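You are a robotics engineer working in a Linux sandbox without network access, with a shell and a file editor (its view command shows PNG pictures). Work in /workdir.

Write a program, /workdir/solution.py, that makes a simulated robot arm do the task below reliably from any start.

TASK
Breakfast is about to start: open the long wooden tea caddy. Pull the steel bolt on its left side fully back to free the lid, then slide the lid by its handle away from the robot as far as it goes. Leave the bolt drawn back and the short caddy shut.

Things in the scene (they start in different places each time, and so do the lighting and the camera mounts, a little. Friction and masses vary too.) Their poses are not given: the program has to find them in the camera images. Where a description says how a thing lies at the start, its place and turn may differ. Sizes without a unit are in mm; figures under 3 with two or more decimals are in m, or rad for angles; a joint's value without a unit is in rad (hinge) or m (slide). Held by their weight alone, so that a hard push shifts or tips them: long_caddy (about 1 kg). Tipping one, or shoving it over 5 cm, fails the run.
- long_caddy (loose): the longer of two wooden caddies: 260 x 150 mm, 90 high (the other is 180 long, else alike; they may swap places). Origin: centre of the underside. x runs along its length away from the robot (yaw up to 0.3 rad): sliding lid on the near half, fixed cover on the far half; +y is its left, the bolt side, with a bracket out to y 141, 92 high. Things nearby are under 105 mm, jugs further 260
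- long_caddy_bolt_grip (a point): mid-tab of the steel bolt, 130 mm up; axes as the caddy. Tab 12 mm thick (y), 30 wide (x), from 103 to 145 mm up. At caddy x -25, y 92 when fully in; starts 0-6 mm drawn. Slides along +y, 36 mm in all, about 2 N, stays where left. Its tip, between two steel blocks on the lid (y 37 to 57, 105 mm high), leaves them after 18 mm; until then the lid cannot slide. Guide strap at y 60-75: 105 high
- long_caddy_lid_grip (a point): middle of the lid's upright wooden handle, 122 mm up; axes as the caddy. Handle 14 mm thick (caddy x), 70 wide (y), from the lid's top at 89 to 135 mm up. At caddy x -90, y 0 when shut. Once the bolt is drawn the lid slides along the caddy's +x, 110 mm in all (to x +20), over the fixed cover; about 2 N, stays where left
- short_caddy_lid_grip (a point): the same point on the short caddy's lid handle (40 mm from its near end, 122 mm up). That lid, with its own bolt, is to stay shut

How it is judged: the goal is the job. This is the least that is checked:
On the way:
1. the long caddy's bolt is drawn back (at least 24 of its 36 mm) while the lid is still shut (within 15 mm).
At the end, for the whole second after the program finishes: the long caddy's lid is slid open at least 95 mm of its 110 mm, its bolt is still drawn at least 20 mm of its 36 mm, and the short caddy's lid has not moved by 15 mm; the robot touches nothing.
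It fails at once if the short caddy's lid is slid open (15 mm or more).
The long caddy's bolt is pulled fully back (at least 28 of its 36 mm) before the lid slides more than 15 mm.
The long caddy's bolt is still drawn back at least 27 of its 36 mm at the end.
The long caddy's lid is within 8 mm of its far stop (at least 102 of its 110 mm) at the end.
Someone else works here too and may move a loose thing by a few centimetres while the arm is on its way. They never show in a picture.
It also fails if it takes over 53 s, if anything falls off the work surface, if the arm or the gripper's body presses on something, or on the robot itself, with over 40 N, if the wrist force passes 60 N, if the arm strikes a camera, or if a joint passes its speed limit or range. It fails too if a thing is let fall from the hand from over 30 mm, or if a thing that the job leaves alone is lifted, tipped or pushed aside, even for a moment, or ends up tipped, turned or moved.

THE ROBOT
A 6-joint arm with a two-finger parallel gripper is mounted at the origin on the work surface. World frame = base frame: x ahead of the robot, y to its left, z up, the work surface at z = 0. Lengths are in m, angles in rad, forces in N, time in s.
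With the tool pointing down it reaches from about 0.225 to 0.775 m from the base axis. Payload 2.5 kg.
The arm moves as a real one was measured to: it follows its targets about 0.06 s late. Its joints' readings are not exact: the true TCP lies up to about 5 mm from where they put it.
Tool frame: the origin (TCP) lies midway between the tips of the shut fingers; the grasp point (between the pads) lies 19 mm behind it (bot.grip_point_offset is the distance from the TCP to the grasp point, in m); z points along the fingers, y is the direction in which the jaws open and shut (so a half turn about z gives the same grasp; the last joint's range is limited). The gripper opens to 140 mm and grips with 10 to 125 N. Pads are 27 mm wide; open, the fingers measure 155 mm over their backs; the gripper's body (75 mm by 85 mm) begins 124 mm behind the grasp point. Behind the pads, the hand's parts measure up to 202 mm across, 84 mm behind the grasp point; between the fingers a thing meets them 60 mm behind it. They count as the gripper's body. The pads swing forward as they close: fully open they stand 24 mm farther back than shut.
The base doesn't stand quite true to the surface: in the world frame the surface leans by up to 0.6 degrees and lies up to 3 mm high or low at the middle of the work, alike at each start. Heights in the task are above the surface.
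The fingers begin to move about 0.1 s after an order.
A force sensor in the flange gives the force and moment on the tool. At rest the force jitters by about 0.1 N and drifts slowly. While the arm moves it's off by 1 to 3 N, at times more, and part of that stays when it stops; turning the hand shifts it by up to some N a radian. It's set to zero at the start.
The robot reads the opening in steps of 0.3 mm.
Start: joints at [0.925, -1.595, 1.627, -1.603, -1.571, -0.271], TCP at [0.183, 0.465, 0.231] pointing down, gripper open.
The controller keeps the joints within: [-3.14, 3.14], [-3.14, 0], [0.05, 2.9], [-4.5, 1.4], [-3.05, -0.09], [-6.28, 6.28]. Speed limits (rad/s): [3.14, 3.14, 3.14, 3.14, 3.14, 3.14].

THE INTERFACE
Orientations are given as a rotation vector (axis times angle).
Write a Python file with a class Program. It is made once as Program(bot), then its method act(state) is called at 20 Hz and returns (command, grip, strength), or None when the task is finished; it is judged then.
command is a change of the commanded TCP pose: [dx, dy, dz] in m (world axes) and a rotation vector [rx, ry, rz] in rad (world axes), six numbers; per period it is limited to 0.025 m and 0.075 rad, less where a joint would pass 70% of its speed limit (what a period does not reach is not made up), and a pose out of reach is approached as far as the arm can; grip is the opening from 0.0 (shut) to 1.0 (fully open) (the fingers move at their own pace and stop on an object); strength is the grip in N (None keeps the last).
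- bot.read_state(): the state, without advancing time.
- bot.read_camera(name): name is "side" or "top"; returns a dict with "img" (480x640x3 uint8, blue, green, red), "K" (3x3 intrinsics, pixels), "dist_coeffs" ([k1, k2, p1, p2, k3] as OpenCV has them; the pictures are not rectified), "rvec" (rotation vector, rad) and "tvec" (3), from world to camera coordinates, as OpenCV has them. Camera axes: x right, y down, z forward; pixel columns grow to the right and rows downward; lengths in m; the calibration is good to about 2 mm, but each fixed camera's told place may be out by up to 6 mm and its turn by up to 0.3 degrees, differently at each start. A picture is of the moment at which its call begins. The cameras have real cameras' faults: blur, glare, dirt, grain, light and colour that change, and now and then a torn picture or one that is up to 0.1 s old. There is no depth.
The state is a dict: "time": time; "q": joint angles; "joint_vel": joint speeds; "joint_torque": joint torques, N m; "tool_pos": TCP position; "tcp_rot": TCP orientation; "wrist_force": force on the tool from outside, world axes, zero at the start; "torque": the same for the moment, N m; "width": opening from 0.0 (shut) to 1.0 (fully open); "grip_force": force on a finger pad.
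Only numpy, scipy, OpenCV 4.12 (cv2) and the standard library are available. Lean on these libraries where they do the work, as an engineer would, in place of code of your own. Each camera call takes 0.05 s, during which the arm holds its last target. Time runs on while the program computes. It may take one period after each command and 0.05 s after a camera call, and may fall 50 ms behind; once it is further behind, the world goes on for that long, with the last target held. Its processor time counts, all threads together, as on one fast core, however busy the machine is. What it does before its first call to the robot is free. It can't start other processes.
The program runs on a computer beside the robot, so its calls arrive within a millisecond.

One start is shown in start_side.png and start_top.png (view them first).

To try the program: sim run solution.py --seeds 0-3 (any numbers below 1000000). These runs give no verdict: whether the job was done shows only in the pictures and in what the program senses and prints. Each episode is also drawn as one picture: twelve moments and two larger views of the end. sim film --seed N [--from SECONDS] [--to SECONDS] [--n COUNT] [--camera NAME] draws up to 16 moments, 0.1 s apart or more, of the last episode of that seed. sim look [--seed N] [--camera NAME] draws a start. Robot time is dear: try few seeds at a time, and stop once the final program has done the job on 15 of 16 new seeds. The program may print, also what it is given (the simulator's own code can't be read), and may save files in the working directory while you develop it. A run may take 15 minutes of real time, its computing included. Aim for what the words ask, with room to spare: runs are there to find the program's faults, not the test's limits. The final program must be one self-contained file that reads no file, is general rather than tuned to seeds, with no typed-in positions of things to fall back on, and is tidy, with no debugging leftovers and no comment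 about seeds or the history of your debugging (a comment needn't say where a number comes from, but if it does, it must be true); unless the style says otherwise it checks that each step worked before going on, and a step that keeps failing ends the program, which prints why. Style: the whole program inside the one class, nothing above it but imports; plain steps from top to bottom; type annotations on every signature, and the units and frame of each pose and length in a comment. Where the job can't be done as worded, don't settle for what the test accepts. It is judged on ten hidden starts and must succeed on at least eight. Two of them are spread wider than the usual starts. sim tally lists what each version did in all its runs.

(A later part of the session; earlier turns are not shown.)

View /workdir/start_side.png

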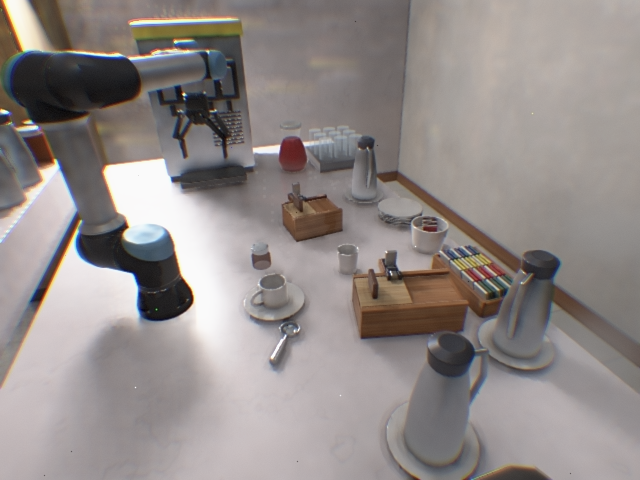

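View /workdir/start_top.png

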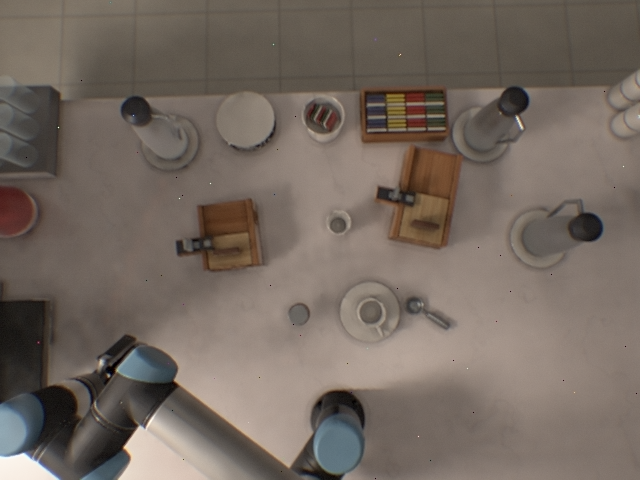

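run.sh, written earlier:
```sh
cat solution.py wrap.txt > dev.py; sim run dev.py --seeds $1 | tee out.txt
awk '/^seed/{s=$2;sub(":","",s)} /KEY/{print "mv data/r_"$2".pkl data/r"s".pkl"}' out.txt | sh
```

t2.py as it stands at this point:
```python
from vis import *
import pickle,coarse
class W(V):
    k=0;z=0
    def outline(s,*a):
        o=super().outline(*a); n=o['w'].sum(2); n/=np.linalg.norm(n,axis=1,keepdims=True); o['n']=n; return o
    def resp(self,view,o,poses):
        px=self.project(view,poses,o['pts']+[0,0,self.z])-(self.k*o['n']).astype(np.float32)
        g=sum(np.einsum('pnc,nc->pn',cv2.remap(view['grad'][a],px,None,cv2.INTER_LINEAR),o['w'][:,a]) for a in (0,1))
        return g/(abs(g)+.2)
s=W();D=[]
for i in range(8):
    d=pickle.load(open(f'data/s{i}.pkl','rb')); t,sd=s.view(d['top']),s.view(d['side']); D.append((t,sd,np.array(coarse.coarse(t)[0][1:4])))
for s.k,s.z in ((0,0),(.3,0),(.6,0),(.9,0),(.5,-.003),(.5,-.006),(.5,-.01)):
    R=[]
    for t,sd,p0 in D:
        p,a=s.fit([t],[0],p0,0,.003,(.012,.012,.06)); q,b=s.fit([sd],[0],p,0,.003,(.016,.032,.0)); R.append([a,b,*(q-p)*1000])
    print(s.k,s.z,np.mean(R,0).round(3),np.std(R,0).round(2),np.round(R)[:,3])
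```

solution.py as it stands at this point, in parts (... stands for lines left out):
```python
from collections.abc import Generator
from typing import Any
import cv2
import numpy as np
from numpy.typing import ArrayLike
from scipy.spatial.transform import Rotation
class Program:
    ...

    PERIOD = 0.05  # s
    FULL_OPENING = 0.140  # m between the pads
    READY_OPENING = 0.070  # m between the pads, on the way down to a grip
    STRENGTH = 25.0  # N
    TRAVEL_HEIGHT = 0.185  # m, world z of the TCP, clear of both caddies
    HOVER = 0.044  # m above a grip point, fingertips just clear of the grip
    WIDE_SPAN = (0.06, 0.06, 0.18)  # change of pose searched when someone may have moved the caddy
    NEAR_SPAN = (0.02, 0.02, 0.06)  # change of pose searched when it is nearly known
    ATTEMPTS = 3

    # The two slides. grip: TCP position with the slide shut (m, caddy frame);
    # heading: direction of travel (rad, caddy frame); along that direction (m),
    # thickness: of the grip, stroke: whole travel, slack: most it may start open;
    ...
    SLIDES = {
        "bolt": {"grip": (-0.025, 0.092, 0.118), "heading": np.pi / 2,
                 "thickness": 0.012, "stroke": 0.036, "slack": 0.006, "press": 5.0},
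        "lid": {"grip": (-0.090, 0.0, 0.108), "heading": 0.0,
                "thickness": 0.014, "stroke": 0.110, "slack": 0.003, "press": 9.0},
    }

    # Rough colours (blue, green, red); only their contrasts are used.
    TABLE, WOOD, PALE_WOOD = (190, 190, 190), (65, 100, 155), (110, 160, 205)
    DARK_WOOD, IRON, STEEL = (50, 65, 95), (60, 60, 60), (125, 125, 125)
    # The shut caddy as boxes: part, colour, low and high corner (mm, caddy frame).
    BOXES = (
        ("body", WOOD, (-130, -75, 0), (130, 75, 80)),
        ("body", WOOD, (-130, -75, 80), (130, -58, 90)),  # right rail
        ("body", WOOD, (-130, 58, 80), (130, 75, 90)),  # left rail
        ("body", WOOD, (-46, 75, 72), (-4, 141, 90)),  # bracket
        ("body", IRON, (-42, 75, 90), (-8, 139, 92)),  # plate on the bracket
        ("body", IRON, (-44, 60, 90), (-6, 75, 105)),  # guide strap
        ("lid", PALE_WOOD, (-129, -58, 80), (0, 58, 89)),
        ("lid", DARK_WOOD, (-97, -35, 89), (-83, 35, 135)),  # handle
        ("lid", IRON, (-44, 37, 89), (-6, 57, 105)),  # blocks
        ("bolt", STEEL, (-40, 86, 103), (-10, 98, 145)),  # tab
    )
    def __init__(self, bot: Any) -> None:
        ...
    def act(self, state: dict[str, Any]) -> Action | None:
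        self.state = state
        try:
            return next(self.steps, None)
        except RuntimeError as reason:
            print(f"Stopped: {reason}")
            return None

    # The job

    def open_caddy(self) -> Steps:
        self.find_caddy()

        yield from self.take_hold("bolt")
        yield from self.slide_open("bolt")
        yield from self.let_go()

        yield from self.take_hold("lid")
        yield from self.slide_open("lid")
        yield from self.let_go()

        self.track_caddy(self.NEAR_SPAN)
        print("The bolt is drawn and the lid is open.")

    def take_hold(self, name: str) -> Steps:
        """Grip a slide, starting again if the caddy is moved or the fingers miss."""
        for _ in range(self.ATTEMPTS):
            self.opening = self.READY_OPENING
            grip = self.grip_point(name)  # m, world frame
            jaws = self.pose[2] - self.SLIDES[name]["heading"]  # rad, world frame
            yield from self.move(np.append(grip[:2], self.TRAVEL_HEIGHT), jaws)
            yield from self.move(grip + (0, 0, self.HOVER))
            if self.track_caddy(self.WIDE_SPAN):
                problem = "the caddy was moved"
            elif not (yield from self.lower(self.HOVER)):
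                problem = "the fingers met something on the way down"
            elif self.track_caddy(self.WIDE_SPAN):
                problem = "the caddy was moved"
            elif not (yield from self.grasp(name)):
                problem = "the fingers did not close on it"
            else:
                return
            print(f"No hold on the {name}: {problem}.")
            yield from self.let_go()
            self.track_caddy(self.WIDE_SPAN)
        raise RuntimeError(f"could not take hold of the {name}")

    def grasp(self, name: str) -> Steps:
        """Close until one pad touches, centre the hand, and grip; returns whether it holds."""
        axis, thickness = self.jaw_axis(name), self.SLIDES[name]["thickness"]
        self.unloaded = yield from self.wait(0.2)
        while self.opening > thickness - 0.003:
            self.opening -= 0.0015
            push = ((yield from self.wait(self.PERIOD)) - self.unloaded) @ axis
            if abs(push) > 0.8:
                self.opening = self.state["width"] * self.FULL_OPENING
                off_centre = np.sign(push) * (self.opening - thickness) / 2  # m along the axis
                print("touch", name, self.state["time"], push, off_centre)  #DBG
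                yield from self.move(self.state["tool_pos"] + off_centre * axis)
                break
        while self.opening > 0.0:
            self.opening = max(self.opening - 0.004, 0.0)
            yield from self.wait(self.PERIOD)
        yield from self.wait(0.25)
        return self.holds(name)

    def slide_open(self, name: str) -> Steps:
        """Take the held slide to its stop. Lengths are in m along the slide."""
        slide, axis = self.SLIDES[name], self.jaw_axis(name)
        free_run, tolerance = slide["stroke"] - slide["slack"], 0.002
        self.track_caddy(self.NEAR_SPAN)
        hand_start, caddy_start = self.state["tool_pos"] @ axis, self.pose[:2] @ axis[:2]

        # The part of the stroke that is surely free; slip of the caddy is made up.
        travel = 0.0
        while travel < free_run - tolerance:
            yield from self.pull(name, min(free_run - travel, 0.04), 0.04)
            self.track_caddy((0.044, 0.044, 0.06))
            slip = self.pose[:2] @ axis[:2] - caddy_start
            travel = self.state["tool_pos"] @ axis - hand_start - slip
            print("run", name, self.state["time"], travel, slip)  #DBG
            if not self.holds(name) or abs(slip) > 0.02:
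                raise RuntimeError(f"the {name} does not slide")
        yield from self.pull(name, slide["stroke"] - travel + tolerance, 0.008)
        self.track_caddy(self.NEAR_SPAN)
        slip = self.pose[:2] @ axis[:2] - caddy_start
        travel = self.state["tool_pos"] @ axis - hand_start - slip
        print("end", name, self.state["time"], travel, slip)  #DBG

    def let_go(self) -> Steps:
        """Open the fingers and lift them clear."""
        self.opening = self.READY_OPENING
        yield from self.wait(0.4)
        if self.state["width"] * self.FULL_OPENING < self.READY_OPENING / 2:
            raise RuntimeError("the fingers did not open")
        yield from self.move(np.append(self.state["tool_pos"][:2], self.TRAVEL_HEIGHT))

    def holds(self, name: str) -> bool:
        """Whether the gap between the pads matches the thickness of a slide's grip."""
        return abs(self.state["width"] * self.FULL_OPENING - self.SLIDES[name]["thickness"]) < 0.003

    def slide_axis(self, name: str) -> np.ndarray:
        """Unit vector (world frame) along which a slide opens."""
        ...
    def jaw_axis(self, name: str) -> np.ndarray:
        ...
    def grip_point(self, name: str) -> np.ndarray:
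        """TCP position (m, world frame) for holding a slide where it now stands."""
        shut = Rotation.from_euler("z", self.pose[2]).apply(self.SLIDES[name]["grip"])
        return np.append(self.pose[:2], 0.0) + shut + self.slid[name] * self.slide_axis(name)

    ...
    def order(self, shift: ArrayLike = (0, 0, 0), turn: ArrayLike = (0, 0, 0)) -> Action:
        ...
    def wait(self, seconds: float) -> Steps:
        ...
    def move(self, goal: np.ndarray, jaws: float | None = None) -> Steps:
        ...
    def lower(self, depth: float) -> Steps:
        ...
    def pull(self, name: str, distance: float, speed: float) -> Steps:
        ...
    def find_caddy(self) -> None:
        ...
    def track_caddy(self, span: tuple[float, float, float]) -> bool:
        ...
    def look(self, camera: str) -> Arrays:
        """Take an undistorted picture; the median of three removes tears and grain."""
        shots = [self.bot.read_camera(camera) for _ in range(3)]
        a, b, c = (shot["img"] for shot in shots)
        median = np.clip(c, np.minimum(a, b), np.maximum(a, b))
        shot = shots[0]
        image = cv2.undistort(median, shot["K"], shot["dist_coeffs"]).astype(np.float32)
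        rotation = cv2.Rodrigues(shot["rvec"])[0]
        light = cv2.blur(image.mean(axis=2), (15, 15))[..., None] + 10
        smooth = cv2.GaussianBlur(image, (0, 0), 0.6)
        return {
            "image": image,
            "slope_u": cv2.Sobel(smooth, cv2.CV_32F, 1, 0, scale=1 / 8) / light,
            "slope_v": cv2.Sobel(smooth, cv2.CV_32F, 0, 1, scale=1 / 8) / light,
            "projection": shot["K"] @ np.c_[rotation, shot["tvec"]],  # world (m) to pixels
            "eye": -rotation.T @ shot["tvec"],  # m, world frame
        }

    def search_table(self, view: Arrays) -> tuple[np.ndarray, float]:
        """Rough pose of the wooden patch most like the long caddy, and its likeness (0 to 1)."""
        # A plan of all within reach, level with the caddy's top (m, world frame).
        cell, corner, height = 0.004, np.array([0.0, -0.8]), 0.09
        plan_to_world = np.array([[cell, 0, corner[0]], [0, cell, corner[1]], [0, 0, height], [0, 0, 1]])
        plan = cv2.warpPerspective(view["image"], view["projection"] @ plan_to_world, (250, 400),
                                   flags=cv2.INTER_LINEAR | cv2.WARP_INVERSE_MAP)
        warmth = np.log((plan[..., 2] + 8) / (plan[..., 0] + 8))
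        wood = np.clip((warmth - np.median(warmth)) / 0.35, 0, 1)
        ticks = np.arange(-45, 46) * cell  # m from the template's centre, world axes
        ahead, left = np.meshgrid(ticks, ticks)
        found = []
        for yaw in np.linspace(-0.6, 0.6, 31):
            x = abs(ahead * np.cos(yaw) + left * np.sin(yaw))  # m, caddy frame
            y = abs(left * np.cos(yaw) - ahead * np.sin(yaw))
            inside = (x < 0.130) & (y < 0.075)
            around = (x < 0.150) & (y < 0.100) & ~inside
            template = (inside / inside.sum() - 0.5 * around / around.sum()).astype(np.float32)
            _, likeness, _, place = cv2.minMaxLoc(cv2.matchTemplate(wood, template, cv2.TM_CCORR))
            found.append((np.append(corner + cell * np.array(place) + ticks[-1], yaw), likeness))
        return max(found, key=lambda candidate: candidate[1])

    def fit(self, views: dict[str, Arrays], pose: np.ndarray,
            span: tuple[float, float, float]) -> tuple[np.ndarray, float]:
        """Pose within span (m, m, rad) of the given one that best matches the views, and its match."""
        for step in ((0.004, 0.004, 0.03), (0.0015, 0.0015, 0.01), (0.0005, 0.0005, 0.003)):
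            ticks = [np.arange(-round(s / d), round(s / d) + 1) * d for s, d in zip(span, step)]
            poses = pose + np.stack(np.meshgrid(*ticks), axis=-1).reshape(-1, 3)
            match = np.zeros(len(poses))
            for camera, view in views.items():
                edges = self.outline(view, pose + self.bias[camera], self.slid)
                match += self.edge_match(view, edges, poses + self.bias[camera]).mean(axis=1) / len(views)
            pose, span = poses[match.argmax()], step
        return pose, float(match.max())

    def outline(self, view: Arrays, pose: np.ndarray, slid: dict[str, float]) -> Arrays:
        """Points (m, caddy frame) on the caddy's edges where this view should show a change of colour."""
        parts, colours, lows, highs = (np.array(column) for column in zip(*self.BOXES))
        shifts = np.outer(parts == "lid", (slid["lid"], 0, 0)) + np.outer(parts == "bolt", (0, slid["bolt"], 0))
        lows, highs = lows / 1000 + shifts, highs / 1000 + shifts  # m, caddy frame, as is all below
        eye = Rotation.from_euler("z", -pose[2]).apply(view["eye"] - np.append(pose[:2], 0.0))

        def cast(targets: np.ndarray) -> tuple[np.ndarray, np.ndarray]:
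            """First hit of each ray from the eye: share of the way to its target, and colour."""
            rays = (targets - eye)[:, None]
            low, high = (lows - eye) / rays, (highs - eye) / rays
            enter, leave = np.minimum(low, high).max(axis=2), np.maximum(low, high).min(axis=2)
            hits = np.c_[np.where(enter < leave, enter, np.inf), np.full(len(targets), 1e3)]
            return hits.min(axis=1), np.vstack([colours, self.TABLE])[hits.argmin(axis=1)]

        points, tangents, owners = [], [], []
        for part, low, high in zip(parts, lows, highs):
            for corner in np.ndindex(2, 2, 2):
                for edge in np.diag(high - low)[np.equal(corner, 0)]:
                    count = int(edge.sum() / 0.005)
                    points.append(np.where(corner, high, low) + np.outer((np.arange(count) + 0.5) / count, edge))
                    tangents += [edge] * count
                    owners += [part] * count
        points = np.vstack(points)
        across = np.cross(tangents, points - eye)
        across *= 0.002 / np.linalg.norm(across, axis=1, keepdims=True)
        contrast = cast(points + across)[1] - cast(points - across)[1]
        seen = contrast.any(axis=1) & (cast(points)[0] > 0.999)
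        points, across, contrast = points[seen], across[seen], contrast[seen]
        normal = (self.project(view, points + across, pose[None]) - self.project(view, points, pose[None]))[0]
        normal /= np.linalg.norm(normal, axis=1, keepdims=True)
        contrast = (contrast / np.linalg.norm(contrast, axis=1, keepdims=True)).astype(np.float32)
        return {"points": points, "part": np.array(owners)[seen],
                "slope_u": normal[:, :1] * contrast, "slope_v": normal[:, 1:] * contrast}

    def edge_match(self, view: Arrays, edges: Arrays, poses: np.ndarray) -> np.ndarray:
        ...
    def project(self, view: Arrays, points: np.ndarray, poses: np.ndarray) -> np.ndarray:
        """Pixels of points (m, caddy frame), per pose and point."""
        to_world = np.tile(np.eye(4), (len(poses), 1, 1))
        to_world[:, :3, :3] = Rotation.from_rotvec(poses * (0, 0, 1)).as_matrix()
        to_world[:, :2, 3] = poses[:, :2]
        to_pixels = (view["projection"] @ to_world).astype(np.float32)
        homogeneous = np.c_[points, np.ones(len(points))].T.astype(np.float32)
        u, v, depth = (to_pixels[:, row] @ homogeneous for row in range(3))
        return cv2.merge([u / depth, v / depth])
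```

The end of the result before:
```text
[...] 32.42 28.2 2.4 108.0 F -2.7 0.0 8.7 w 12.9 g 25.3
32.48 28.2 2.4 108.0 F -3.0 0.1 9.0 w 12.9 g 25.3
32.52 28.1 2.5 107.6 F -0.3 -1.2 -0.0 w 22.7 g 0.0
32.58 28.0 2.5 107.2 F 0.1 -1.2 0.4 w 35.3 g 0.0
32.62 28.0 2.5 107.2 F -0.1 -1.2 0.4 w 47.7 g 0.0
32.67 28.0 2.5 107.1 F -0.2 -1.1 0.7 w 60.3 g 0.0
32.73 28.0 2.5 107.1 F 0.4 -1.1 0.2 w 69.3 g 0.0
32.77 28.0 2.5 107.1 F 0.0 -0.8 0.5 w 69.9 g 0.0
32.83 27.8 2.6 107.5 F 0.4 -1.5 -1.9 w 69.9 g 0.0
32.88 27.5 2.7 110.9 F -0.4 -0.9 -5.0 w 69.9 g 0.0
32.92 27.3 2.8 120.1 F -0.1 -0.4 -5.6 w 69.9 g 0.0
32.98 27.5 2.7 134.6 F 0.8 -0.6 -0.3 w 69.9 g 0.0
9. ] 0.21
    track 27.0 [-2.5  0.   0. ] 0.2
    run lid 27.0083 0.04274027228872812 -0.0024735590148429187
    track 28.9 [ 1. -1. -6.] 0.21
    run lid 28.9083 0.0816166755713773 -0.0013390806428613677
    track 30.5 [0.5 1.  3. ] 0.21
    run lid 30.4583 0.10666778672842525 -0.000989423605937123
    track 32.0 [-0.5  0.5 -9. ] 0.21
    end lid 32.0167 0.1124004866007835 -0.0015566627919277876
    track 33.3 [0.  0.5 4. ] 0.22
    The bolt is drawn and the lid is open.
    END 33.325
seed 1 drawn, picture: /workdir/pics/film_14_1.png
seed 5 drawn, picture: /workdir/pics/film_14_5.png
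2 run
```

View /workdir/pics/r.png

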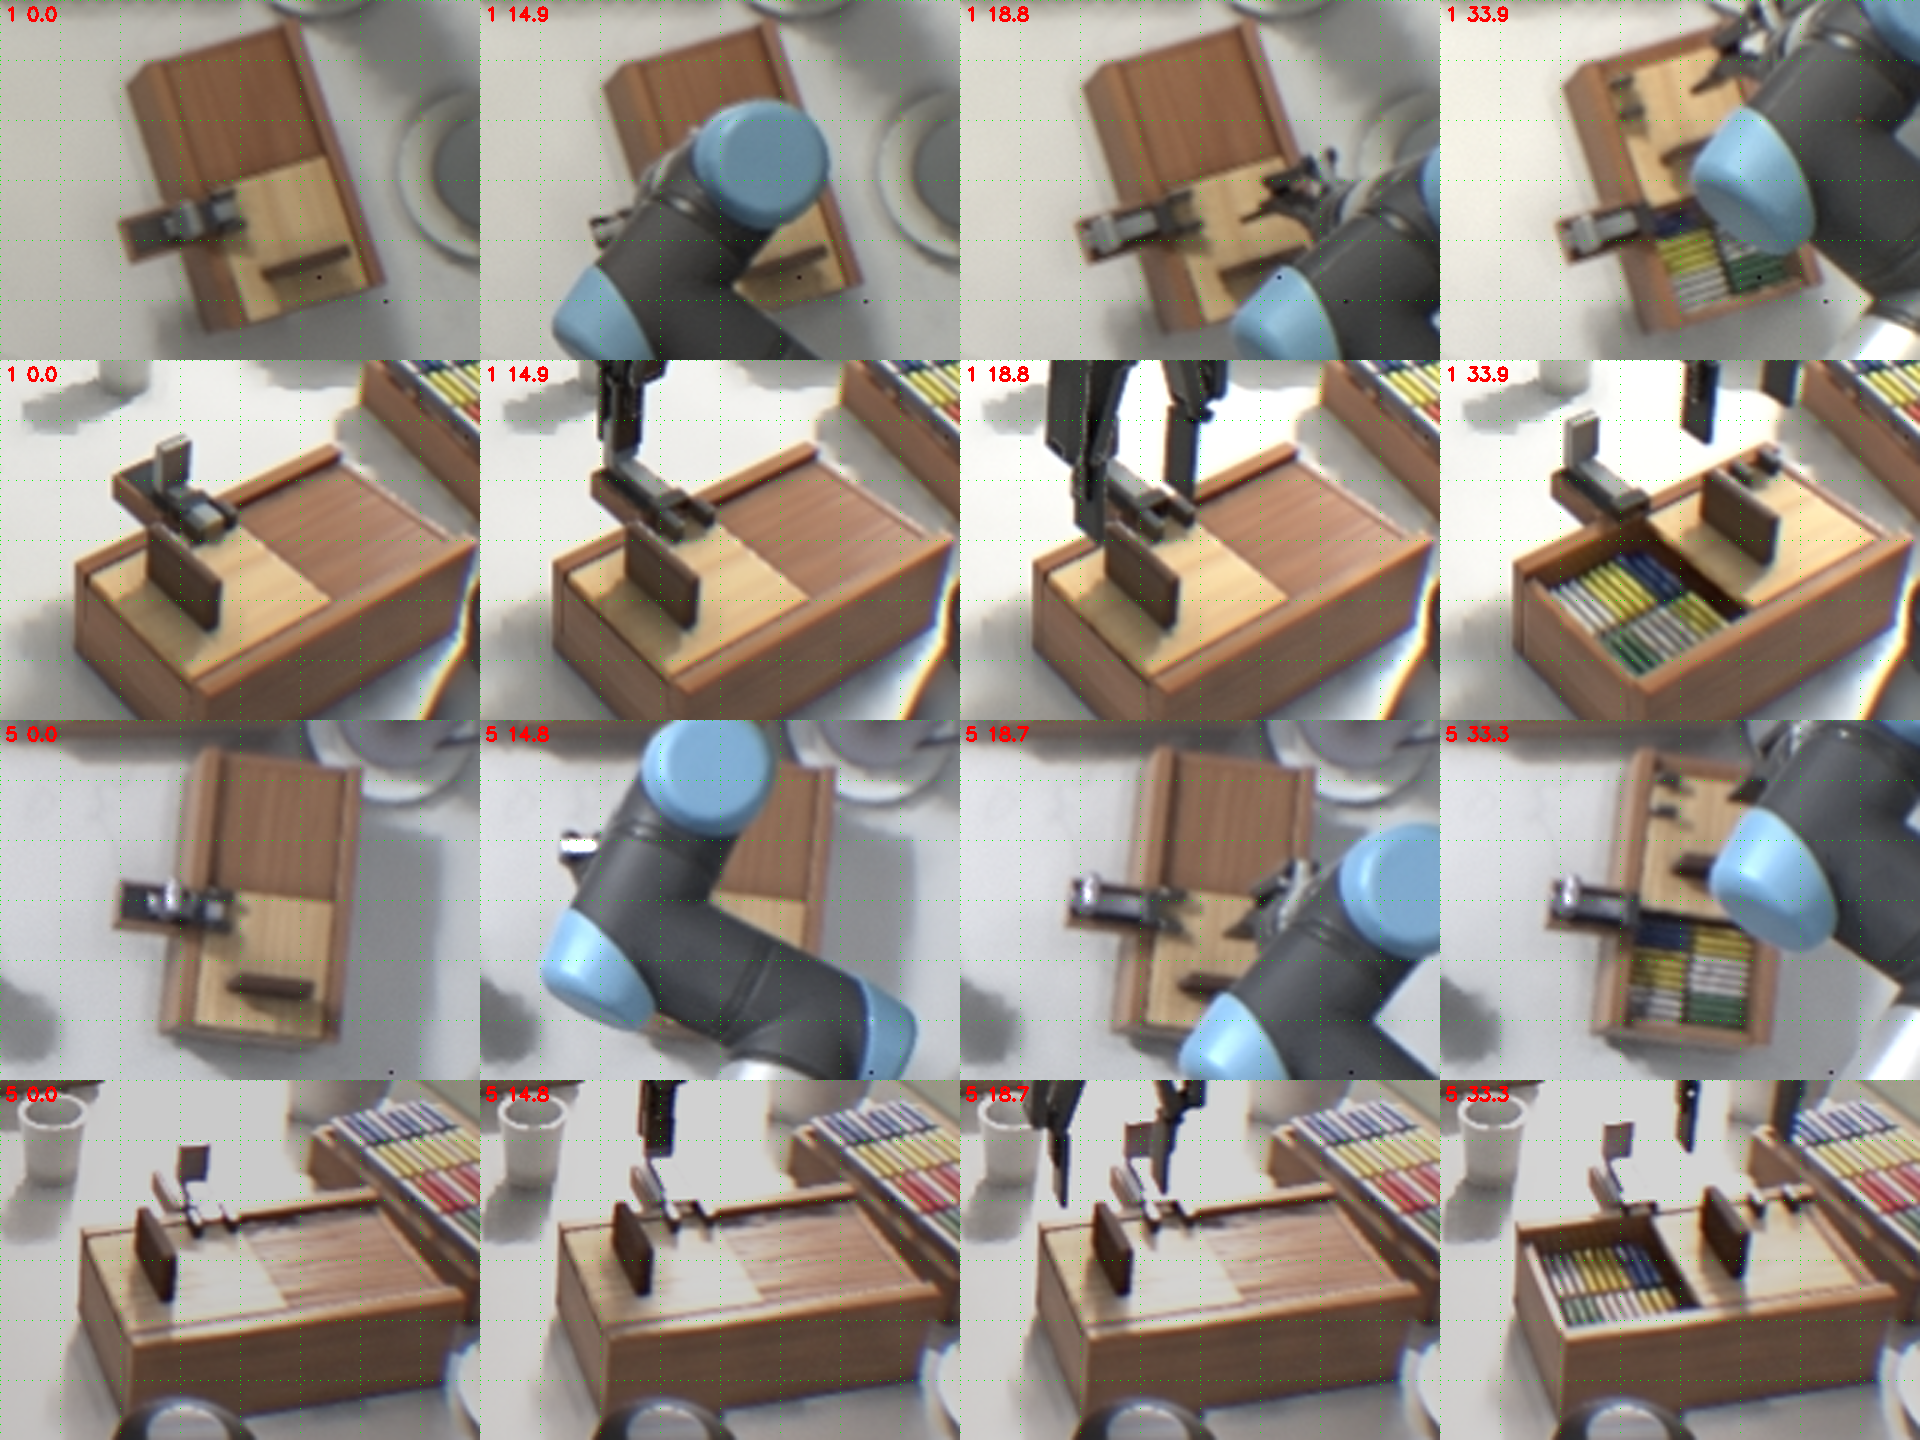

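```bash
cd /workdir; cat > t3.py <<'E'
import pickle,sys,numpy as np,cv2
from solution import Program
def prep(v,sig,z):
    image=v['image'].astype(np.float32)
    light = cv2.blur(image.mean(axis=2), (15, 15))[..., None] + 10
    sm = cv2.GaussianBlur(image, (0, 0), sig)
    T=np.eye(4);T[2,3]=z
    return dict(image=image,projection=v['projection']@T,eye=v['eye']-[0,0,z],slope_u=cv2.Sobel(sm,5,1,0,scale=1/8)/light,slope_v=cv2.Sobel(sm,5,0,1,scale=1/8)/light)
np.set_printoptions(linewidth=200,suppress=True)
if __name__=='__main__':
  for seed in (5,1,2):
    V=pickle.load(open(f'data/r{seed}.pkl','rb'))['views']
    for sig,z in((.6,0),(.6,-.005),(1.2,0),(1.2,-.005),(1.7,-.005)):
        s=Program(None); s.bias={'top':np.zeros(3),'side':np.zeros(3)}
        t,sd=prep(V[0][2],sig,z),prep(V[1][2],sig,z)
        a,_=s.fit({'top':t},s.search_table(t)[0],(.02,.02,.12)); b,_=s.fit({'side':sd},a,(.02,.036,0))
        p0=p=a+(.45,.25,.25)*(b-a); s.bias={'top':a-p,'side':b-p}; R=[]
        for k in range(2,len(V),2):
            s.slid=V[k][4]; p,m=s.fit({'top':prep(V[k][2],sig,z),'side':prep(V[k+1][2],sig,z)},p,(.024,.024,.06)); R.append([*(p-p0)*1000,m*100])
        print(seed,sig,z,(b-a)*1000); print(np.round(R,1).T)
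E
python3 t3.py
```

```text
5 0.6 0 [ -4.  -18.5  -3. ]
[[  0.    0.    0.   -0.5   0.5  -3.    1.   -4.   -6.5  -5.5  -5.   -5.5  -5.5]
 [  0.    0.5   0.5   0.5   7.5   5.    6.    5.5   5.5   4.5   5.5   6.    6.5]
 [  3.   10.    7.    1.   -8.  -32.   -2.  -21.  -21.  -27.  -24.  -33.  -29. ]
 [ 16.1  16.1  15.6  16.5  16.6  22.1  21.6  21.   19.9  21.3  21.3  20.5  22.4]]
5 0.6 -0.005 [ -1.  -2. -27.]
[[  0.    0.   -0.5  -0.5   1.   -2.5  -2.5  -2.5  -4.5  -5.   -4.5  -5.   -5. ]
 [  0.5   0.5   0.5   0.5   8.    3.    2.5   6.5   4.5   4.5   4.5   4.5   4.5]
 [  3.    0.    3.   -3.    4.  -40.  -40.  -10.  -20.  -23.  -23.  -32.  -22. ]
 [ 17.   16.4  16.9  17.8  18.1  23.4  22.4  21.8  20.1  21.5  21.7  21.5  23.7]]
5 1.2 0 [ -4.5 -18.   -6. ]
[[ -0.5   0.    0.   -1.    0.   -2.   -0.5  -3.5  -4.   -5.   -4.   -4.5  -4.5]
 [  0.    0.    0.5   0.5   8.    4.    5.    5.5   5.5   5.    5.5   6.5   7.5]
 [  4.   10.   16.   -4.  -10.  -34.  -20.  -19.   -5.  -12.  -15.  -22.  -15. ]
 [ 15.2  15.2  15.1  15.9  16.   21.5  20.9  20.5  19.7  20.8  20.6  20.   22. ]]
5 1.2 -0.005 [ -2.5 -11.    3. ]
[[ -1.    0.    0.   -0.5   0.   -2.   -1.   -3.5  -4.5  -5.   -4.   -4.5  -4. ]
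 [  0.    0.5   1.    0.5   8.5   4.5   5.    5.5   5.5   5.5   6.    6.5   7.5]
 [ -3.    7.   11.    4.  -13.  -36.  -26.  -23.  -10.  -19.  -16.  -25.  -18. ]
 [ 15.7  15.6  15.5  16.5  16.6  21.8  21.2  21.   20.8  22.   21.3  21.   23.1]]
5 1.7 -0.005 [-2.5 -9.  17. ]
[[ -1.5   0.5  -0.5  -0.5   0.5  -1.5  -1.   -4.   -4.   -4.5  -3.5  -4.   -3.5]
 [ -1.    0.5   1.    1.    9.    3.5   4.    4.    5.    5.    5.5   6.    6.5]
 [-14.    5.   22.   -2.  -12.  -39.  -30.  -33.  -10.  -19.  -19.  -22.  -19. ]
 [ 15.   14.6  14.9  15.8  15.9  20.7  20.2  19.8  20.6  21.3  20.7  20.3  22.2]]
1 0.6 0 [  6. -22.   6.]
[[ 0.5  1.   0.5  0.5  0.  -0.5 -0.5  0.   0.  -1.  -1.5 -0.5 -1. ]
 [ 0.   0.   0.   1.   3.5  3.   3.5  3.5  3.   2.5  2.   2.5  2.5]
 [-7.  -7.  -7.   3.   0.   7.  10.  10.  10.   1.  -3.   6.   0. ]
 [24.3 26.1 26.6 26.6 26.7 30.5 26.7 28.2 27.1 28.8 28.6 27.8 31.6]]
1 0.6 -0.005 [  7. -15.  10.]
[[ 0.5  1.   0.5  0.5  0.   0.  -0.5  0.   0.  -0.5 -1.  -1.5 -1.5]
 [ 0.5  0.   0.5  1.   3.5  3.   3.   3.   2.5  2.5  2.5  2.   2.5]
 [ 0.  -6.   0.   3.   0.   7.   4.   8.   8.   2.  -1.  -4.  -7. ]
 [26.6 28.  28.7 28.5 29.4 33.2 29.7 31.6 30.2 32.  32.1 31.7 35.1]]
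1 1.2 0 [  5.5 -21.5  10. ]
[[ 0.5  0.5  0.5  0.  -0.5 -1.  -1.   0.   0.  -1.  -1.5 -1.5 -1.5]
 [ 0.   0.   0.5  1.   4.   3.5  3.5  3.5  2.5  2.5  2.5  2.5  2.5]
 [-4.  -7.  -1.   2.   5.  15.   8.   8.   8.   1.  -2.   1.  -6. ]
 [23.2 24.2 24.9 24.6 25.2 29.2 25.2 26.4 25.4 27.2 27.2 26.8 30.1]]
1 1.2 -0.005 [  6.5 -15.   13. ]
[[  1.    1.    1.    0.5   0.   -0.5   0.    0.5   0.5   0.   -0.5  -1.5  -1.5]
 [  0.    0.    0.5   1.    3.    2.5   3.    3.    2.5   2.5   2.5   2.    2.5]
 [ -7.   -7.   -1.    2.   -1.    6.    3.    6.    9.    3.   -1.   -7.  -13. ]
 [ 24.9  25.8  26.6  26.7  27.2  30.7  27.1  28.4  27.6  29.4  29.7  29.3  32.6]]
1 1.7 -0.005 [  6.  -15.5  16. ]
[[  1.    1.    1.    0.5   0.   -1.   -1.    0.    0.5   0.   -0.5  -0.5  -1. ]
 [  0.    0.    0.5   1.    3.    2.5   2.5   3.    2.5   2.5   2.5   2.5   2.5]
 [ -7.  -10.   -3.    0.    0.    6.   -1.    3.    6.    0.   -3.   -3.   -9. ]
 [ 22.8  23.5  24.5  24.   24.7  28.1  24.4  25.9  24.8  26.6  26.9  26.6  29.5]]
2 0.6 0 [-0.5 -2.   7. ]
[[  0.5  17.   17.   17.   18.5  19.   19.5  21.5]
 [ -0.5  -9.5  -9.5  -9.5  -3.5  -5.   -4.5  -3.5]
 [  3.    6.    3.   10.   -3.   -3.  -26.   -6. ]
 [ 30.8  31.3  30.5  30.8  31.8  34.8  31.8  36.3]]
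2 0.6 -0.005 [1.5 6.5 7. ]
[[  0.5  17.   17.   17.   18.5  19.   19.5  22. ]
 [ -0.5  -9.5  -9.5  -9.5  -4.   -5.   -5.   -3.5]
 [  3.    6.    3.   13.    0.   -4.  -24.   -4. ]
 [ 31.5  31.6  31.3  31.2  32.2  35.4  32.5  36.7]]
2 1.2 0 [-0.5 -3.5 10. ]
[[  1.   17.   17.   16.5  18.5  19.   20.   22. ]
 [  0.   -9.5  -9.5 -10.   -3.5  -5.   -4.   -2.5]
 [  7.   13.    3.    7.    1.   -6.  -25.   -5. ]
 [ 26.3  27.6  26.7  27.1  28.   31.4  28.2  33.1]]
2 1.2 -0.005 [ 1.5  4.5 10. ]
[[  0.5  16.5  17.   16.5  18.5  19.5  19.5  22. ]
 [ -0.5 -10.   -9.5 -10.   -3.5  -5.   -4.5  -3. ]
 [  3.    7.    3.    7.    1.   -3.  -30.   -3. ]
 [ 27.   28.   27.2  27.5  28.2  31.8  29.9  33.5]]
2 1.7 -0.005 [ 2.   4.5 16. ]
[[  0.5  16.5  16.5  16.5  18.   19.   18.5  21.5]
 [  0.  -10.  -10.  -10.   -3.5  -5.   -3.   -3. ]
 [  3.    7.    0.    3.    3.  -10.   31.    1. ]
 [ 22.9  25.5  23.6  24.   25.   28.5  26.2  30.1]]
```

```bash
cd /workdir; cat > edit2.py <<'E'
s=open('solution.py').read()
def between(a,b,new):
    global s
    i,j=s.index(a),s.index(b); s=s[:i]+new+s[j:]
def rep(a,b):
    global s
    assert a in s,a
    s=s.replace(a,b)
between('    WIDE_SPAN =','    # Rough colours','''    SURFACE = -0.004  # m, world z of the table top as the two cameras see it
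    # Changes of pose (m, m, rad, world frame) searched when the caddy stands free or is held.
    FREE_SPAN = (0.06, 0.06, 0.18)
    HELD_SPAN = (0.036, 0.036, 0.06)
    ATTEMPTS = 4

    # The two slides.
    #   grip: TCP position for holding the slide when shut (m, caddy frame)
    #   heading: direction of travel (rad, caddy frame)
    #   thickness: of the grip; stroke: whole travel; slack: most it may start open;
    #   stride: travel between two looks (all m, along the heading)
    #   press: downward force while sliding (N), less on the overhanging bolt
    SLIDES = {
        "bolt": {"grip": (-0.025, 0.092, 0.121), "heading": np.pi / 2, "thickness": 0.012,
                 "stroke": 0.036, "slack": 0.006, "stride": 0.016, "press": 6.0},
        "lid": {"grip": (-0.090, 0.0, 0.111), "heading": 0.0, "thickness": 0.014,
                "stroke": 0.110, "slack": 0.003, "stride": 0.036, "press": 9.0},
    }

''')
rep('''        self.track_caddy(self.NEAR_SPAN)
        print("The bolt is drawn and the lid is open.")
''','''        self.check_open()
''')
rep('self.lower(self.HOVER)','self.lower(self.grip_point(name))')
between('    def slide_open','    def let_go','''    def slide_open(self, name: str) -> Steps:
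        """Take the held slide to its stop. Lengths are in m along the slide."""
        slide, axis = self.SLIDES[name], self.jaw_axis(name)
        self.track_caddy(self.HELD_SPAN)
        hand_start, caddy_start = self.state["tool_pos"] @ axis, self.pose[:2] @ axis[:2]

        def progress() -> tuple[float, float]:
            """Travel of the slide on the caddy, and slip of the caddy on the table."""
            if not self.holds(name):
                raise RuntimeError(f"the {name} slipped from the fingers")
            self.track_caddy(self.HELD_SPAN)
            slip = max(self.pose[:2] @ axis[:2] - caddy_start, 0.0)
            print("run", name, self.state["time"], round((self.state["tool_pos"] @ axis - hand_start - slip) * 1000, 1), round(slip * 1000, 1))  #DBG
            return self.state["tool_pos"] @ axis - hand_start - slip, slip

        # First the part of the stroke that is surely free, pressing harder if the caddy slips.
        free_run, tolerance = slide["stroke"] - slide["slack"], 0.005
        travel = slip = 0.0
        while travel < free_run - tolerance:
            if slip > 0.025:
                raise RuntimeError(f"the {name} sticks and drags the caddy along")
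            press = slide["press"] * (1.5 if slip > 0.004 else 1.0)  # N
            yield from self.pull(name, min(free_run - travel, slide["stride"]), 0.04, press)
            travel, slip = progress()

        # Then slowly on to the stop, and 2 mm further to take up the give in the grip.
        yield from self.pull(name, max(slide["stroke"] - travel, 0.0) + 0.002, 0.012, press)
        self.slid[name] = slide["stroke"]
        travel, slip = progress()
        print(f"The {name} slid {travel * 1000:.0f} mm; the caddy slipped {slip * 1000:.0f} mm.")

''')
rep('np.append(self.pose[:2], 0.0) + shut','np.append(self.pose[:2], self.SURFACE) + shut')
rep('np.append(pose[:2], 0.0))','np.append(pose[:2], self.SURFACE))')
rep('''        to_world[:, :2, 3] = poses[:, :2]
''','''        to_world[:, :2, 3] = poses[:, :2]
        to_world[:, 2, 3] = self.SURFACE
''')
rep('(0, 0), 0.6)','(0, 0), 1.0)')
between('    def lower','    def look','''    def lower(self, goal: np.ndarray) -> Steps:
        """Go down slowly to goal (m, world frame), backing off on contact; returns whether it got there."""
        shift, unloaded = goal - self.state["tool_pos"], self.state["wrist_force"][2]
        count = int(np.ceil(abs(shift[2]) / 0.001))
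        for _ in range(count):
            yield self.order(shift / count)
            if self.state["wrist_force"][2] - unloaded > 6.0:
                yield self.order((0, 0, 0.005))
                return False
        yield from self.wait(0.15)
        return True

    def pull(self, name: str, distance: float, speed: float, press: float) -> Steps:
        """Move the held slide on by distance (m) at speed (m/s), bearing down with press (N)."""
        axis, count = self.jaw_axis(name), int(np.ceil(distance / speed / self.PERIOD))
        give = 2e-5  # m of height per N of force error, each period
        # The hand stands at first for the force to build up, and at the end to catch up.
        for step in [0.0] * 5 + [distance / count] * count + [0.0] * 3:
            force = self.state["wrist_force"] - self.unloaded
            if np.linalg.norm(force) > 30.0:
                raise RuntimeError(f"the {name} is jammed")
            yield self.order(step * axis + (0, 0, give * (force[2] - press)))
        self.slid[name] += distance

    # Vision

    def find_caddy(self) -> None:
        """Find the long caddy in the top view, then see where the side camera puts it."""
        self.bias = {"top": np.zeros(3), "side": np.zeros(3)}
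        for _ in range(self.ATTEMPTS):
            top, side = self.look("top"), self.look("side")
            found = []
            for rough, likeness in self.search_table(top):
                from_top, top_match = self.fit({"top": top}, rough, (0.02, 0.02, 0.12))
                from_side, side_match = self.fit({"side": side}, from_top, (0.02, 0.032, 0.0))
                found.append((likeness * (top_match + side_match) / 2, from_top, from_side))
                print("cand", from_top.round(3), np.round([likeness, top_match, side_match, found[-1][0]], 2), ((from_side - from_top) * 1000).round())  #DBG
            score, from_top, from_side = max(found, key=lambda candidate: candidate[0])
            if score > 0.15:
                # The side camera looks along y, so it has less say in y and yaw.
                self.pose = from_top + (0.45, 0.25, 0.25) * (from_side - from_top)
                self.bias = {"top": from_top - self.pose, "side": from_side - self.pose}
                return
        raise RuntimeError("the long caddy is not to be seen")

    def track_caddy(self, span: tuple[float, float, float]) -> bool:
        """Update the pose, within span (m, m, rad); returns whether the caddy has clearly moved."""
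        for _ in range(self.ATTEMPTS):
            pose, match = self.fit({camera: self.look(camera) for camera in self.bias}, self.pose, span)
            print("track %.1f" % self.state["time"], ((pose - self.pose) * 1000).round(1), round(match, 2))  #DBG
            if match > 0.08:
                change, self.pose = pose - self.pose, pose
                return bool(np.linalg.norm(change[:2]) > 0.008 or abs(change[2]) > 0.06)
            span = self.FREE_SPAN
        raise RuntimeError("the cameras lost the long caddy")

    def check_open(self) -> None:
        """Confirm in the pictures that the lid stands at its far stop."""
        self.track_caddy(self.HELD_SPAN)
        views = {camera: self.look(camera) for camera in self.bias}
        print("seen", self.measure("bolt", views), self.measure("lid", views))  #DBG

    def measure(self, name: str, views: dict[str, Arrays]) -> float:
        """How far (m from shut) a slide thought to be open stands in the views."""
        offsets = np.arange(-0.036, 0.01, 0.001)  # m along the slide
        shifts = np.outer(offsets, self.slide_axis(name))
        match = np.zeros(len(offsets))
        for camera, view in views.items():
            pose = self.pose + self.bias[camera]
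            edges = self.outline(view, pose)
            match += self.edge_match(view, edges, pose + shifts)[:, edges["part"] == name].sum(axis=1)
        return float(self.slid[name] + offsets[match.argmax()])

''')
s=s.replace('WIDE_SPAN','FREE_SPAN')
rep(', self.slid)',')'); rep('pose: np.ndarray, slid: dict[str, float])','pose: np.ndarray)')
rep('''        shifts = np.outer(parts == "lid", (slid["lid"], 0, 0)) + np.outer(parts == "bolt", (0, slid["bolt"], 0))
''','''        shifts = (np.outer(parts == "lid", (self.slid["lid"], 0, 0))
                  + np.outer(parts == "bolt", (0, self.slid["bolt"], 0)))
''')
rep('''-> tuple[np.ndarray, float]:
        """Rough pose of the wooden patch most like the long caddy, and its likeness (0 to 1)."""''','''-> list[tuple[np.ndarray, float]]:
        """Rough pose and likeness (0 to 1) of the three wooden patches most like the long caddy."""''')
rep('''        found = []
        for yaw in np.linspace(-0.6, 0.6, 31):''','''        yaws, maps = np.linspace(-0.6, 0.6, 21), []
        for yaw in yaws:''')
between('            _, likeness, _, place','    def fit','''            maps.append(cv2.matchTemplate(wood, template, cv2.TM_CCORR))
        best, best_yaw = np.max(maps, axis=0), yaws[np.argmax(maps, axis=0)]
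        patches = []
        for _ in range(3):
            _, likeness, _, (column, row) = cv2.minMaxLoc(best)
            centre = corner + cell * np.array([column, row]) + ticks[-1]  # m, world frame
            patches.append((np.append(centre, best_yaw[row, column]), likeness))
            cv2.circle(best, (column, row), round(0.1 / cell), 0, cv2.FILLED)
        return patches

''')
open('solution.py','w').write(s)
E
python3 edit2.py; cat > t4.py <<'E'
import pickle,numpy as np
from solution import Program
class B:
    def __init__(s,d): s.d=d;s.k=0
    def read_camera(s,c): s.k+=1; return s.d[c][s.k%4]
for i in range(8):
    s=Program(B(pickle.load(open(f'data/s{i}.pkl','rb')))); print(i); s.find_caddy()
    print(' empty-table match',s.fit({c:s.look(c) for c in s.bias},s.pose-[.2,.1,0],s.FREE_SPAN)[1])
d=pickle.load(open('data/r1.pkl','rb')); print([round(st['grip_force'],2) for st,r in d['log'] if 9.3<st['time']<10.3])
E
python3 t4.py; sh run.sh 3,4,6,7 | grep -v cand
```

```text
0
cand [ 0.589  0.287 -0.303] [0.8  0.33 0.44 0.31] [-8. -4.  6.]
cand [ 0.582 -0.241 -0.291] [0.63 0.16 0.14 0.09] [ -3. -11.  39.]
cand [ 0.674  0.246 -0.261] [0.48 0.11 0.14 0.06] [-20.   6. -39.]
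 empty-table match 0.04146480094641447
1
cand [ 0.54  -0.352  0.267] [0.82 0.4  0.36 0.31] [  7. -17.  13.]
cand [ 0.554  0.228 -0.034] [0.61 0.19 0.23 0.13] [  3. -18. -20.]
cand [ 0.628 -0.323  0.279] [0.47 0.06 0.12 0.04] [ -9. -20.  17.]
 empty-table match 0.05295750871300697
2
cand [ 0.536  0.198 -0.254] [0.88 0.42 0.46 0.39] [1. 4. 7.]
cand [ 0.556 -0.26  -0.577] [0.67 0.18 0.22 0.13] [ 0.  4. -7.]
cand [ 0.624  0.163 -0.2  ] [0.48 0.14 0.15 0.07] [-9. 21. 39.]
 empty-table match 0.047327641397714615
3
cand [ 0.583 -0.184  0.04 ] [0.9  0.37 0.39 0.34] [-2. -2. -7.]
cand [ 0.518  0.18  -0.131] [0.62 0.14 0.2  0.11] [  1. -12.  39.]
cand [ 0.688 -0.185  0.053] [0.55 0.1  0.12 0.06] [-13.  -7.  36.]
 empty-table match 0.059874383732676506
4
cand [ 0.607  0.143 -0.267] [0.86 0.32 0.35 0.29] [ -5. -13.   3.]
cand [ 0.57  -0.274 -0.071] [0.62 0.17 0.12 0.09] [  0. -12.  17.]
cand [ 0.692  0.105 -0.18 ] [0.48 0.09 0.15 0.06] [3. 0. 3.]
 empty-table match 0.043481260538101196
5
cand [ 0.604 -0.302 -0.14 ] [0.83 0.32 0.24 0.24] [ -3. -13.  -3.]
cand [ 0.626  0.224 -0.02 ] [0.57 0.15 0.23 0.11] [ -2.  -1. -39.]
cand [ 0.694 -0.31   0.141] [0.53 0.07 0.12 0.05] [-10.   7.  39.]
 empty-table match 0.038139885291457176
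6
cand [ 0.523  0.292 -0.08 ] [0.85 0.4  0.43 0.35] [  8.  10. -17.]
cand [ 0.582 -0.262 -0.051] [0.63 0.22 0.12 0.11] [  3.   4. -39.]
cand [ 0.676 -0.256  0.01 ] [0.47 0.12 0.11 0.05] [  9. -21. -33.]
 empty-table match 0.03866045642644167
7
cand [ 0.528 -0.339 -0.163] [0.87 0.42 0.42 0.37] [ -5.  -1. -10.]
cand [0.557 0.249 0.014] [0.63 0.18 0.16 0.11] [-8.  6. 39.]
cand [ 0.435 -0.324 -0.154] [0.46 0.07 0.06 0.03] [ -5. -12.  39.]
 empty-table match 0.01700419280678034
[0.0, 0.0, 0.0, 0.0, 0.0, 0.0, 0.0, 0.0, 0.0, 0.0, 0.0, 0.0, 0.7, 0.56, 0.0, 0.0, 0.0, 0.0, 0.0]
seed 3: ran (40.23 s, 5.17 s of it while the program computed)
  peaks (forces smoothed over 0.04 s; joint_speed as a share of its limit): {'wrist_N': 10.31, 'joint_speed': 0.49}; upsets: ['long_caddy was moved 25 mm at 2.5 s']
  printed:
    KEY 0.38002
    track 4.0 [-12.  21.  10.] 0.25
    No hold on the bolt: the caddy was moved.
    track 5.7 [ 0.   0.5 -6. ] 0.24
    track 7.8 [ 0.  1. -3.] 0.24
    track 11.1 [ 0.  -0.5 -3. ] 0.24
    touch bolt 14.2417 -1.2915642786265684 -0.0020829999999999998
    track 15.3 [ -0.5   0.5 -10. ] 0.25
    track 16.5 [ 0.  -0.5  0. ] 0.26
    run bolt 16.475 15.7 0.0
    track 17.7 [0.  0.5 0. ] 0.28
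    run bolt 17.6667 30.0 0.0
    track 19.2 [0.  2.5 0. ] 0.27
    run bolt 19.1667 35.4 2.5
    The bolt slid 35 mm; the caddy slipped 2 mm.
    track 23.1 [-0.5 -1.  13. ] 0.3
    track 26.3 [0.  0.5 0. ] 0.3
    touch lid 29.35 -0.8697804563868776 -0.0025899999999999994
    track 30.4 [  0.   -1.5 -10. ] 0.29
    track 32.1 [  0.   -0.5 -17. ] 0.3
    run lid 32.125 36.3 0.0
    track 33.9 [-1.   0.5  0. ] 0.27
    run lid 33.85 72.3 0.0
    track 35.5 [ -0.5   0.5 -13. ] 0.3
    run lid 35.55 107.0 0.0
    track 36.8 [ 2.5 -1.  10. ] 0.3
    run lid 36.8083 110.8 1.0
    The lid slid 111 mm; the caddy slipped 1 mm.
    track 38.2 [0. 0. 0.] 0.31
    seen 0.03700000000000003 0.11000000000000004
    END 38.225
seed 4: ran (35.17 s, 4.17 s of it while the program computed)
  peaks (forces smoothed over 0.04 s; joint_speed as a share of its limit): {'wrist_N': 12.45, 'joint_speed': 0.46}
  printed:
    KEY 0.35721
    track 3.4 [ 0.  -0.5  0. ] 0.22
    track 6.8 [ 0.  0. -3.] 0.23
    track 10.4 [-0.5  0.   0. ] 0.23
    track 11.6 [ 0.  0. -3.] 0.21
    run bolt 11.6 16.0 0.0
    track 12.7 [0. 0. 7.] 0.24
    run bolt 12.7333 30.0 0.0
    track 14.2 [  1.5   4.5 -10. ] 0.23
    run bolt 14.2083 32.9 4.7
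    The bolt slid 33 mm; the caddy slipped 5 mm.
    track 18.1 [ -0.5   0.  -17. ] 0.2
    track 21.2 [  1.   -0.5 -19. ] 0.17
    touch lid 24.0667 1.8264489438913627 0.004781999999999999
    track 25.2 [-2.   0.5 16. ] 0.19
    track 26.8 [-0.5  0.   0. ] 0.23
    run lid 26.8417 36.5 0.0
    track 28.5 [ 1.5 -0.5 33. ] 0.23
    run lid 28.5333 71.3 1.1
    track 30.3 [0. 0. 0.] 0.27
    run lid 30.2667 107.0 1.1
    track 31.6 [ 4.  -0.5 -7. ] 0.27
    run lid 31.6 107.7 5.1
    The lid slid 108 mm; the caddy slipped 5 mm.
    track 33.0 [ 0.5  1.  -3. ] 0.25
    seen 0.03400000000000003 0.11000000000000004
    END 33.05
seed 6: ran (35.68 s, 4.67 s of it while the program computed)
  peaks (forces smoothed over 0.04 s; joint_speed as a share of its limit): {'wrist_N': 11.19, 'joint_speed': 0.45}
  printed:
    KEY 0.39328
    track 2.9 [ 0.   0.5 -3. ] 0.3
    track 6.3 [ 0.5  0.  -3. ] 0.3
    touch bolt 9.05 -1.3464539816160352 -0.008796
    track 10.2 [-0.5  0.   0. ] 0.3
    track 11.4 [0.  0.5 0. ] 0.31
    run bolt 11.4417 15.5 0.5
    track 12.6 [0. 0. 3.] 0.33
    run bolt 12.625 30.0 0.5
    track 14.1 [ 0.   2.5 -3. ] 0.33
    run bolt 14.1083 35.2 3.0
    The bolt slid 35 mm; the caddy slipped 3 mm.
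    track 18.0 [-0.5 -1.  -3. ] 0.33
    track 21.4 [ 0.5  2.  -4. ] 0.29
    touch lid 24.9417 1.2217303152875378 0.00026099999999999995
    track 25.9 [ 0.  -0.5  7. ] 0.26
    track 27.6 [ -1.   1. -30.] 0.29
    run lid 27.6083 36.4 0.0
    track 29.3 [ 1.5  0.5 24. ] 0.3
    run lid 29.3333 72.1 0.4
    track 31.1 [-0.5 -2.5 20. ] 0.28
    run lid 31.0583 107.2 0.1
    track 32.3 [  2.5   1.5 -13. ] 0.3
    run lid 32.275 109.4 2.4
    The lid slid 109 mm; the caddy slipped 2 mm.
    track 33.6 [-0.5 -2.   3. ] 0.29
    seen 0.038000000000000034 0.10900000000000004
    END 33.6333
seed 7: ran (37.65 s, 4.85 s of it while the program computed)
  peaks (forces smoothed over 0.04 s; joint_speed as a share of its limit): {'wrist_N': 9.22, 'joint_speed': 0.49}
  printed:
    KEY 0.35370
    track 4.4 [0. 0. 0.] 0.26
    track 8.0 [ 0.  -0.5 -6. ] 0.26
    touch bolt 11.2417 -1.3426802423402553 -0.005096999999999999
    track 12.3 [0.  0.5 6. ] 0.27
    track 13.6 [ 0.  -0.5  3. ] 0.28
    run bolt 13.5833 15.6 0.0
    track 14.8 [ 0.  1. -3.] 0.28
    run bolt 14.7917 29.5 0.5
    track 16.3 [1. 5. 0.] 0.27
    run bolt 16.3083 32.7 5.6
    The bolt slid 33 mm; the caddy slipped 6 mm.
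    track 20.3 [ 0. -1. -3.] 0.34
    track 23.6 [ 0.  -0.5  0. ] 0.34
    touch lid 26.5833 -1.2807436420559932 -0.0017679999999999996
    track 27.6 [ 0.5  1.  13. ] 0.33
    track 29.4 [-1.  -0.5 -7. ] 0.31
    run lid 29.3583 36.1 0.0
    track 31.2 [0.5 0.  0. ] 0.33
    run lid 31.1917 72.2 0.0
    track 33.0 [-0.5 -0.5 -6. ] 0.36
    run lid 32.9667 107.0 0.0
    track 34.2 [ 2.  -0.5 -3. ] 0.36
    run lid 34.2083 110.5 1.2
    The lid slid 111 mm; the caddy slipped 1 mm.
    track 35.6 [0.5 0.5 3. ] 0.38
    seen 0.03400000000000003 0.11000000000000004
    END 35.6333
seed 3 drawn, picture: /workdir/pics/film_18_3.png
seed 4 drawn, picture: /workdir/pics/film_18_4.png
seed 6 drawn, picture: /workdir/pics/film_18_6.png
seed 7 drawn, picture: /workdir/pics/film_18_7.png
4 run
```

```bash
cd /workdir; cat > edit3.py <<'E'
s=''.join(l for l in open('solution.py') if '#DBG' not in l)
def between(a,b,new):
    global s
    i,j=s.index(a),s.index(b); s=s[:i]+new+s[j:]
def rep(a,b):
    global s
    assert a in s,a
    s=s.replace(a,b)
between('    def check_open','    def measure','')
rep('    def holds(','''    def check_open(self) -> None:
        """Confirm in the pictures that both slides stand at their stops."""
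        self.track_caddy(self.HELD_SPAN)
        views = {camera: self.look(camera) for camera in self.bias}
        for name, slide in self.SLIDES.items():
            seen = self.measure(name, views)  # m from shut
            print(f"The cameras see the {name} at {seen * 1000:.0f} of {slide['stroke'] * 1000:.0f} mm.")
            if seen < slide["stroke"] - 0.007:
                raise RuntimeError(f"the {name} looks short of its stop")

    def holds(''')
rep('and 2 mm further','and 1 mm further'); rep('0.0) + 0.002, 0.012','0.0) + 0.001, 0.012')
rep('if abs(push) > 0.8:','if abs(push) > 0.6 and self.state["grip_force"] > 0.0:')
rep('- self.unloaded) @ axis\n','- self.unloaded) @ axis  # N\n')
rep('''        shift, unloaded = goal''','''        shift, unloaded = goal''')
rep('''        self.state = state
''','''        """Carry the job on by one period; None once it is done or has failed."""
        self.state = state
''')
rep('''    def open_caddy(self) -> Steps:
''','''    def open_caddy(self) -> Steps:
        """The whole job; a step that fails raises RuntimeError with the reason."""
''')
open('solution.py','w').write(s)
E
python3 edit3.py; cat solution.py > fault.py; cat >> fault.py <<'E'

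Base=Program
class Program(Base):
    done=False
    def lower(s,goal):
        if s.slid['bolt']>.02 and not s.done:
            s.done=True; d=-.038*s.slide_axis('lid')
            yield from s.move(s.state['tool_pos']+d); goal=goal+d
        return (yield from super().lower(goal))
E
sim run fault.py --seeds 7; sim run solution.py --seeds 100-103
```

```text
seed 7: ran (42.83 s, 5.58 s of it while the program computed)
  peaks (forces smoothed over 0.04 s; joint_speed as a share of its limit): {'wrist_N': 11.35, 'joint_speed': 0.49}
  printed:
    The bolt slid 33 mm; the caddy slipped 5 mm.
    No hold on the lid: the fingers met something on the way down.
    The lid slid 111 mm; the caddy slipped 0 mm.
    The cameras see the bolt at 34 of 36 mm.
    The cameras see the lid at 110 of 110 mm.
seed 7 drawn, picture: /workdir/pics/film_19_7.png
1 run
seed 100: ran (35.93 s, 4.83 s of it while the program computed)
  peaks (forces smoothed over 0.04 s; joint_speed as a share of its limit): {'wrist_N': 10.2, 'joint_speed': 0.46}
  printed:
    The bolt slid 33 mm; the caddy slipped 6 mm.
    The lid slid 108 mm; the caddy slipped 3 mm.
    The cameras see the bolt at 45 of 36 mm.
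    The cameras see the lid at 110 of 110 mm.
seed 101: ran (36.28 s, 3.77 s of it while the program computed)
  peaks (forces smoothed over 0.04 s; joint_speed as a share of its limit): {'wrist_N': 11.49, 'joint_speed': 0.49}
  printed:
    The bolt slid 34 mm; the caddy slipped 3 mm.
    The lid slid 110 mm; the caddy slipped 1 mm.
    The cameras see the bolt at 32 of 36 mm.
    The cameras see the lid at 110 of 110 mm.
seed 102: ran (40.2 s, 6.6 s of it while the program computed)
  peaks (forces smoothed over 0.04 s; joint_speed as a share of its limit): {'wrist_N': 10.9, 'joint_speed': 0.45}; upsets: ['long_caddy was moved 26 mm at 1.8 s']
  printed:
    No hold on the bolt: the caddy was moved.
    The bolt slid 35 mm; the caddy slipped 2 mm.
    The lid slid 110 mm; the caddy slipped 1 mm.
    The cameras see the bolt at 22 of 36 mm.
    Stopped: the bolt looks short of its stop
seed 103: ran (40.1 s, 5.35 s of it while the program computed)
  peaks (forces smoothed over 0.04 s; joint_speed as a share of its limit): {'wrist_N': 10.67, 'joint_speed': 0.47}; upsets: ['long_caddy was moved 18 mm at 3.3 s']
  printed:
    No hold on the bolt: the caddy was moved.
    The bolt slid 33 mm; the caddy slipped 4 mm.
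    The lid slid 110 mm; the caddy slipped 1 mm.
    The cameras see the bolt at 32 of 36 mm.
    The cameras see the lid at 111 of 110 mm.
seed 100 drawn, picture: /workdir/pics/film_23_100.png
seed 101 drawn, picture: /workdir/pics/film_23_101.png
seed 102 drawn, picture: /workdir/pics/film_23_102.png
seed 103 drawn, picture: /workdir/pics/film_23_103.png
4 run
```

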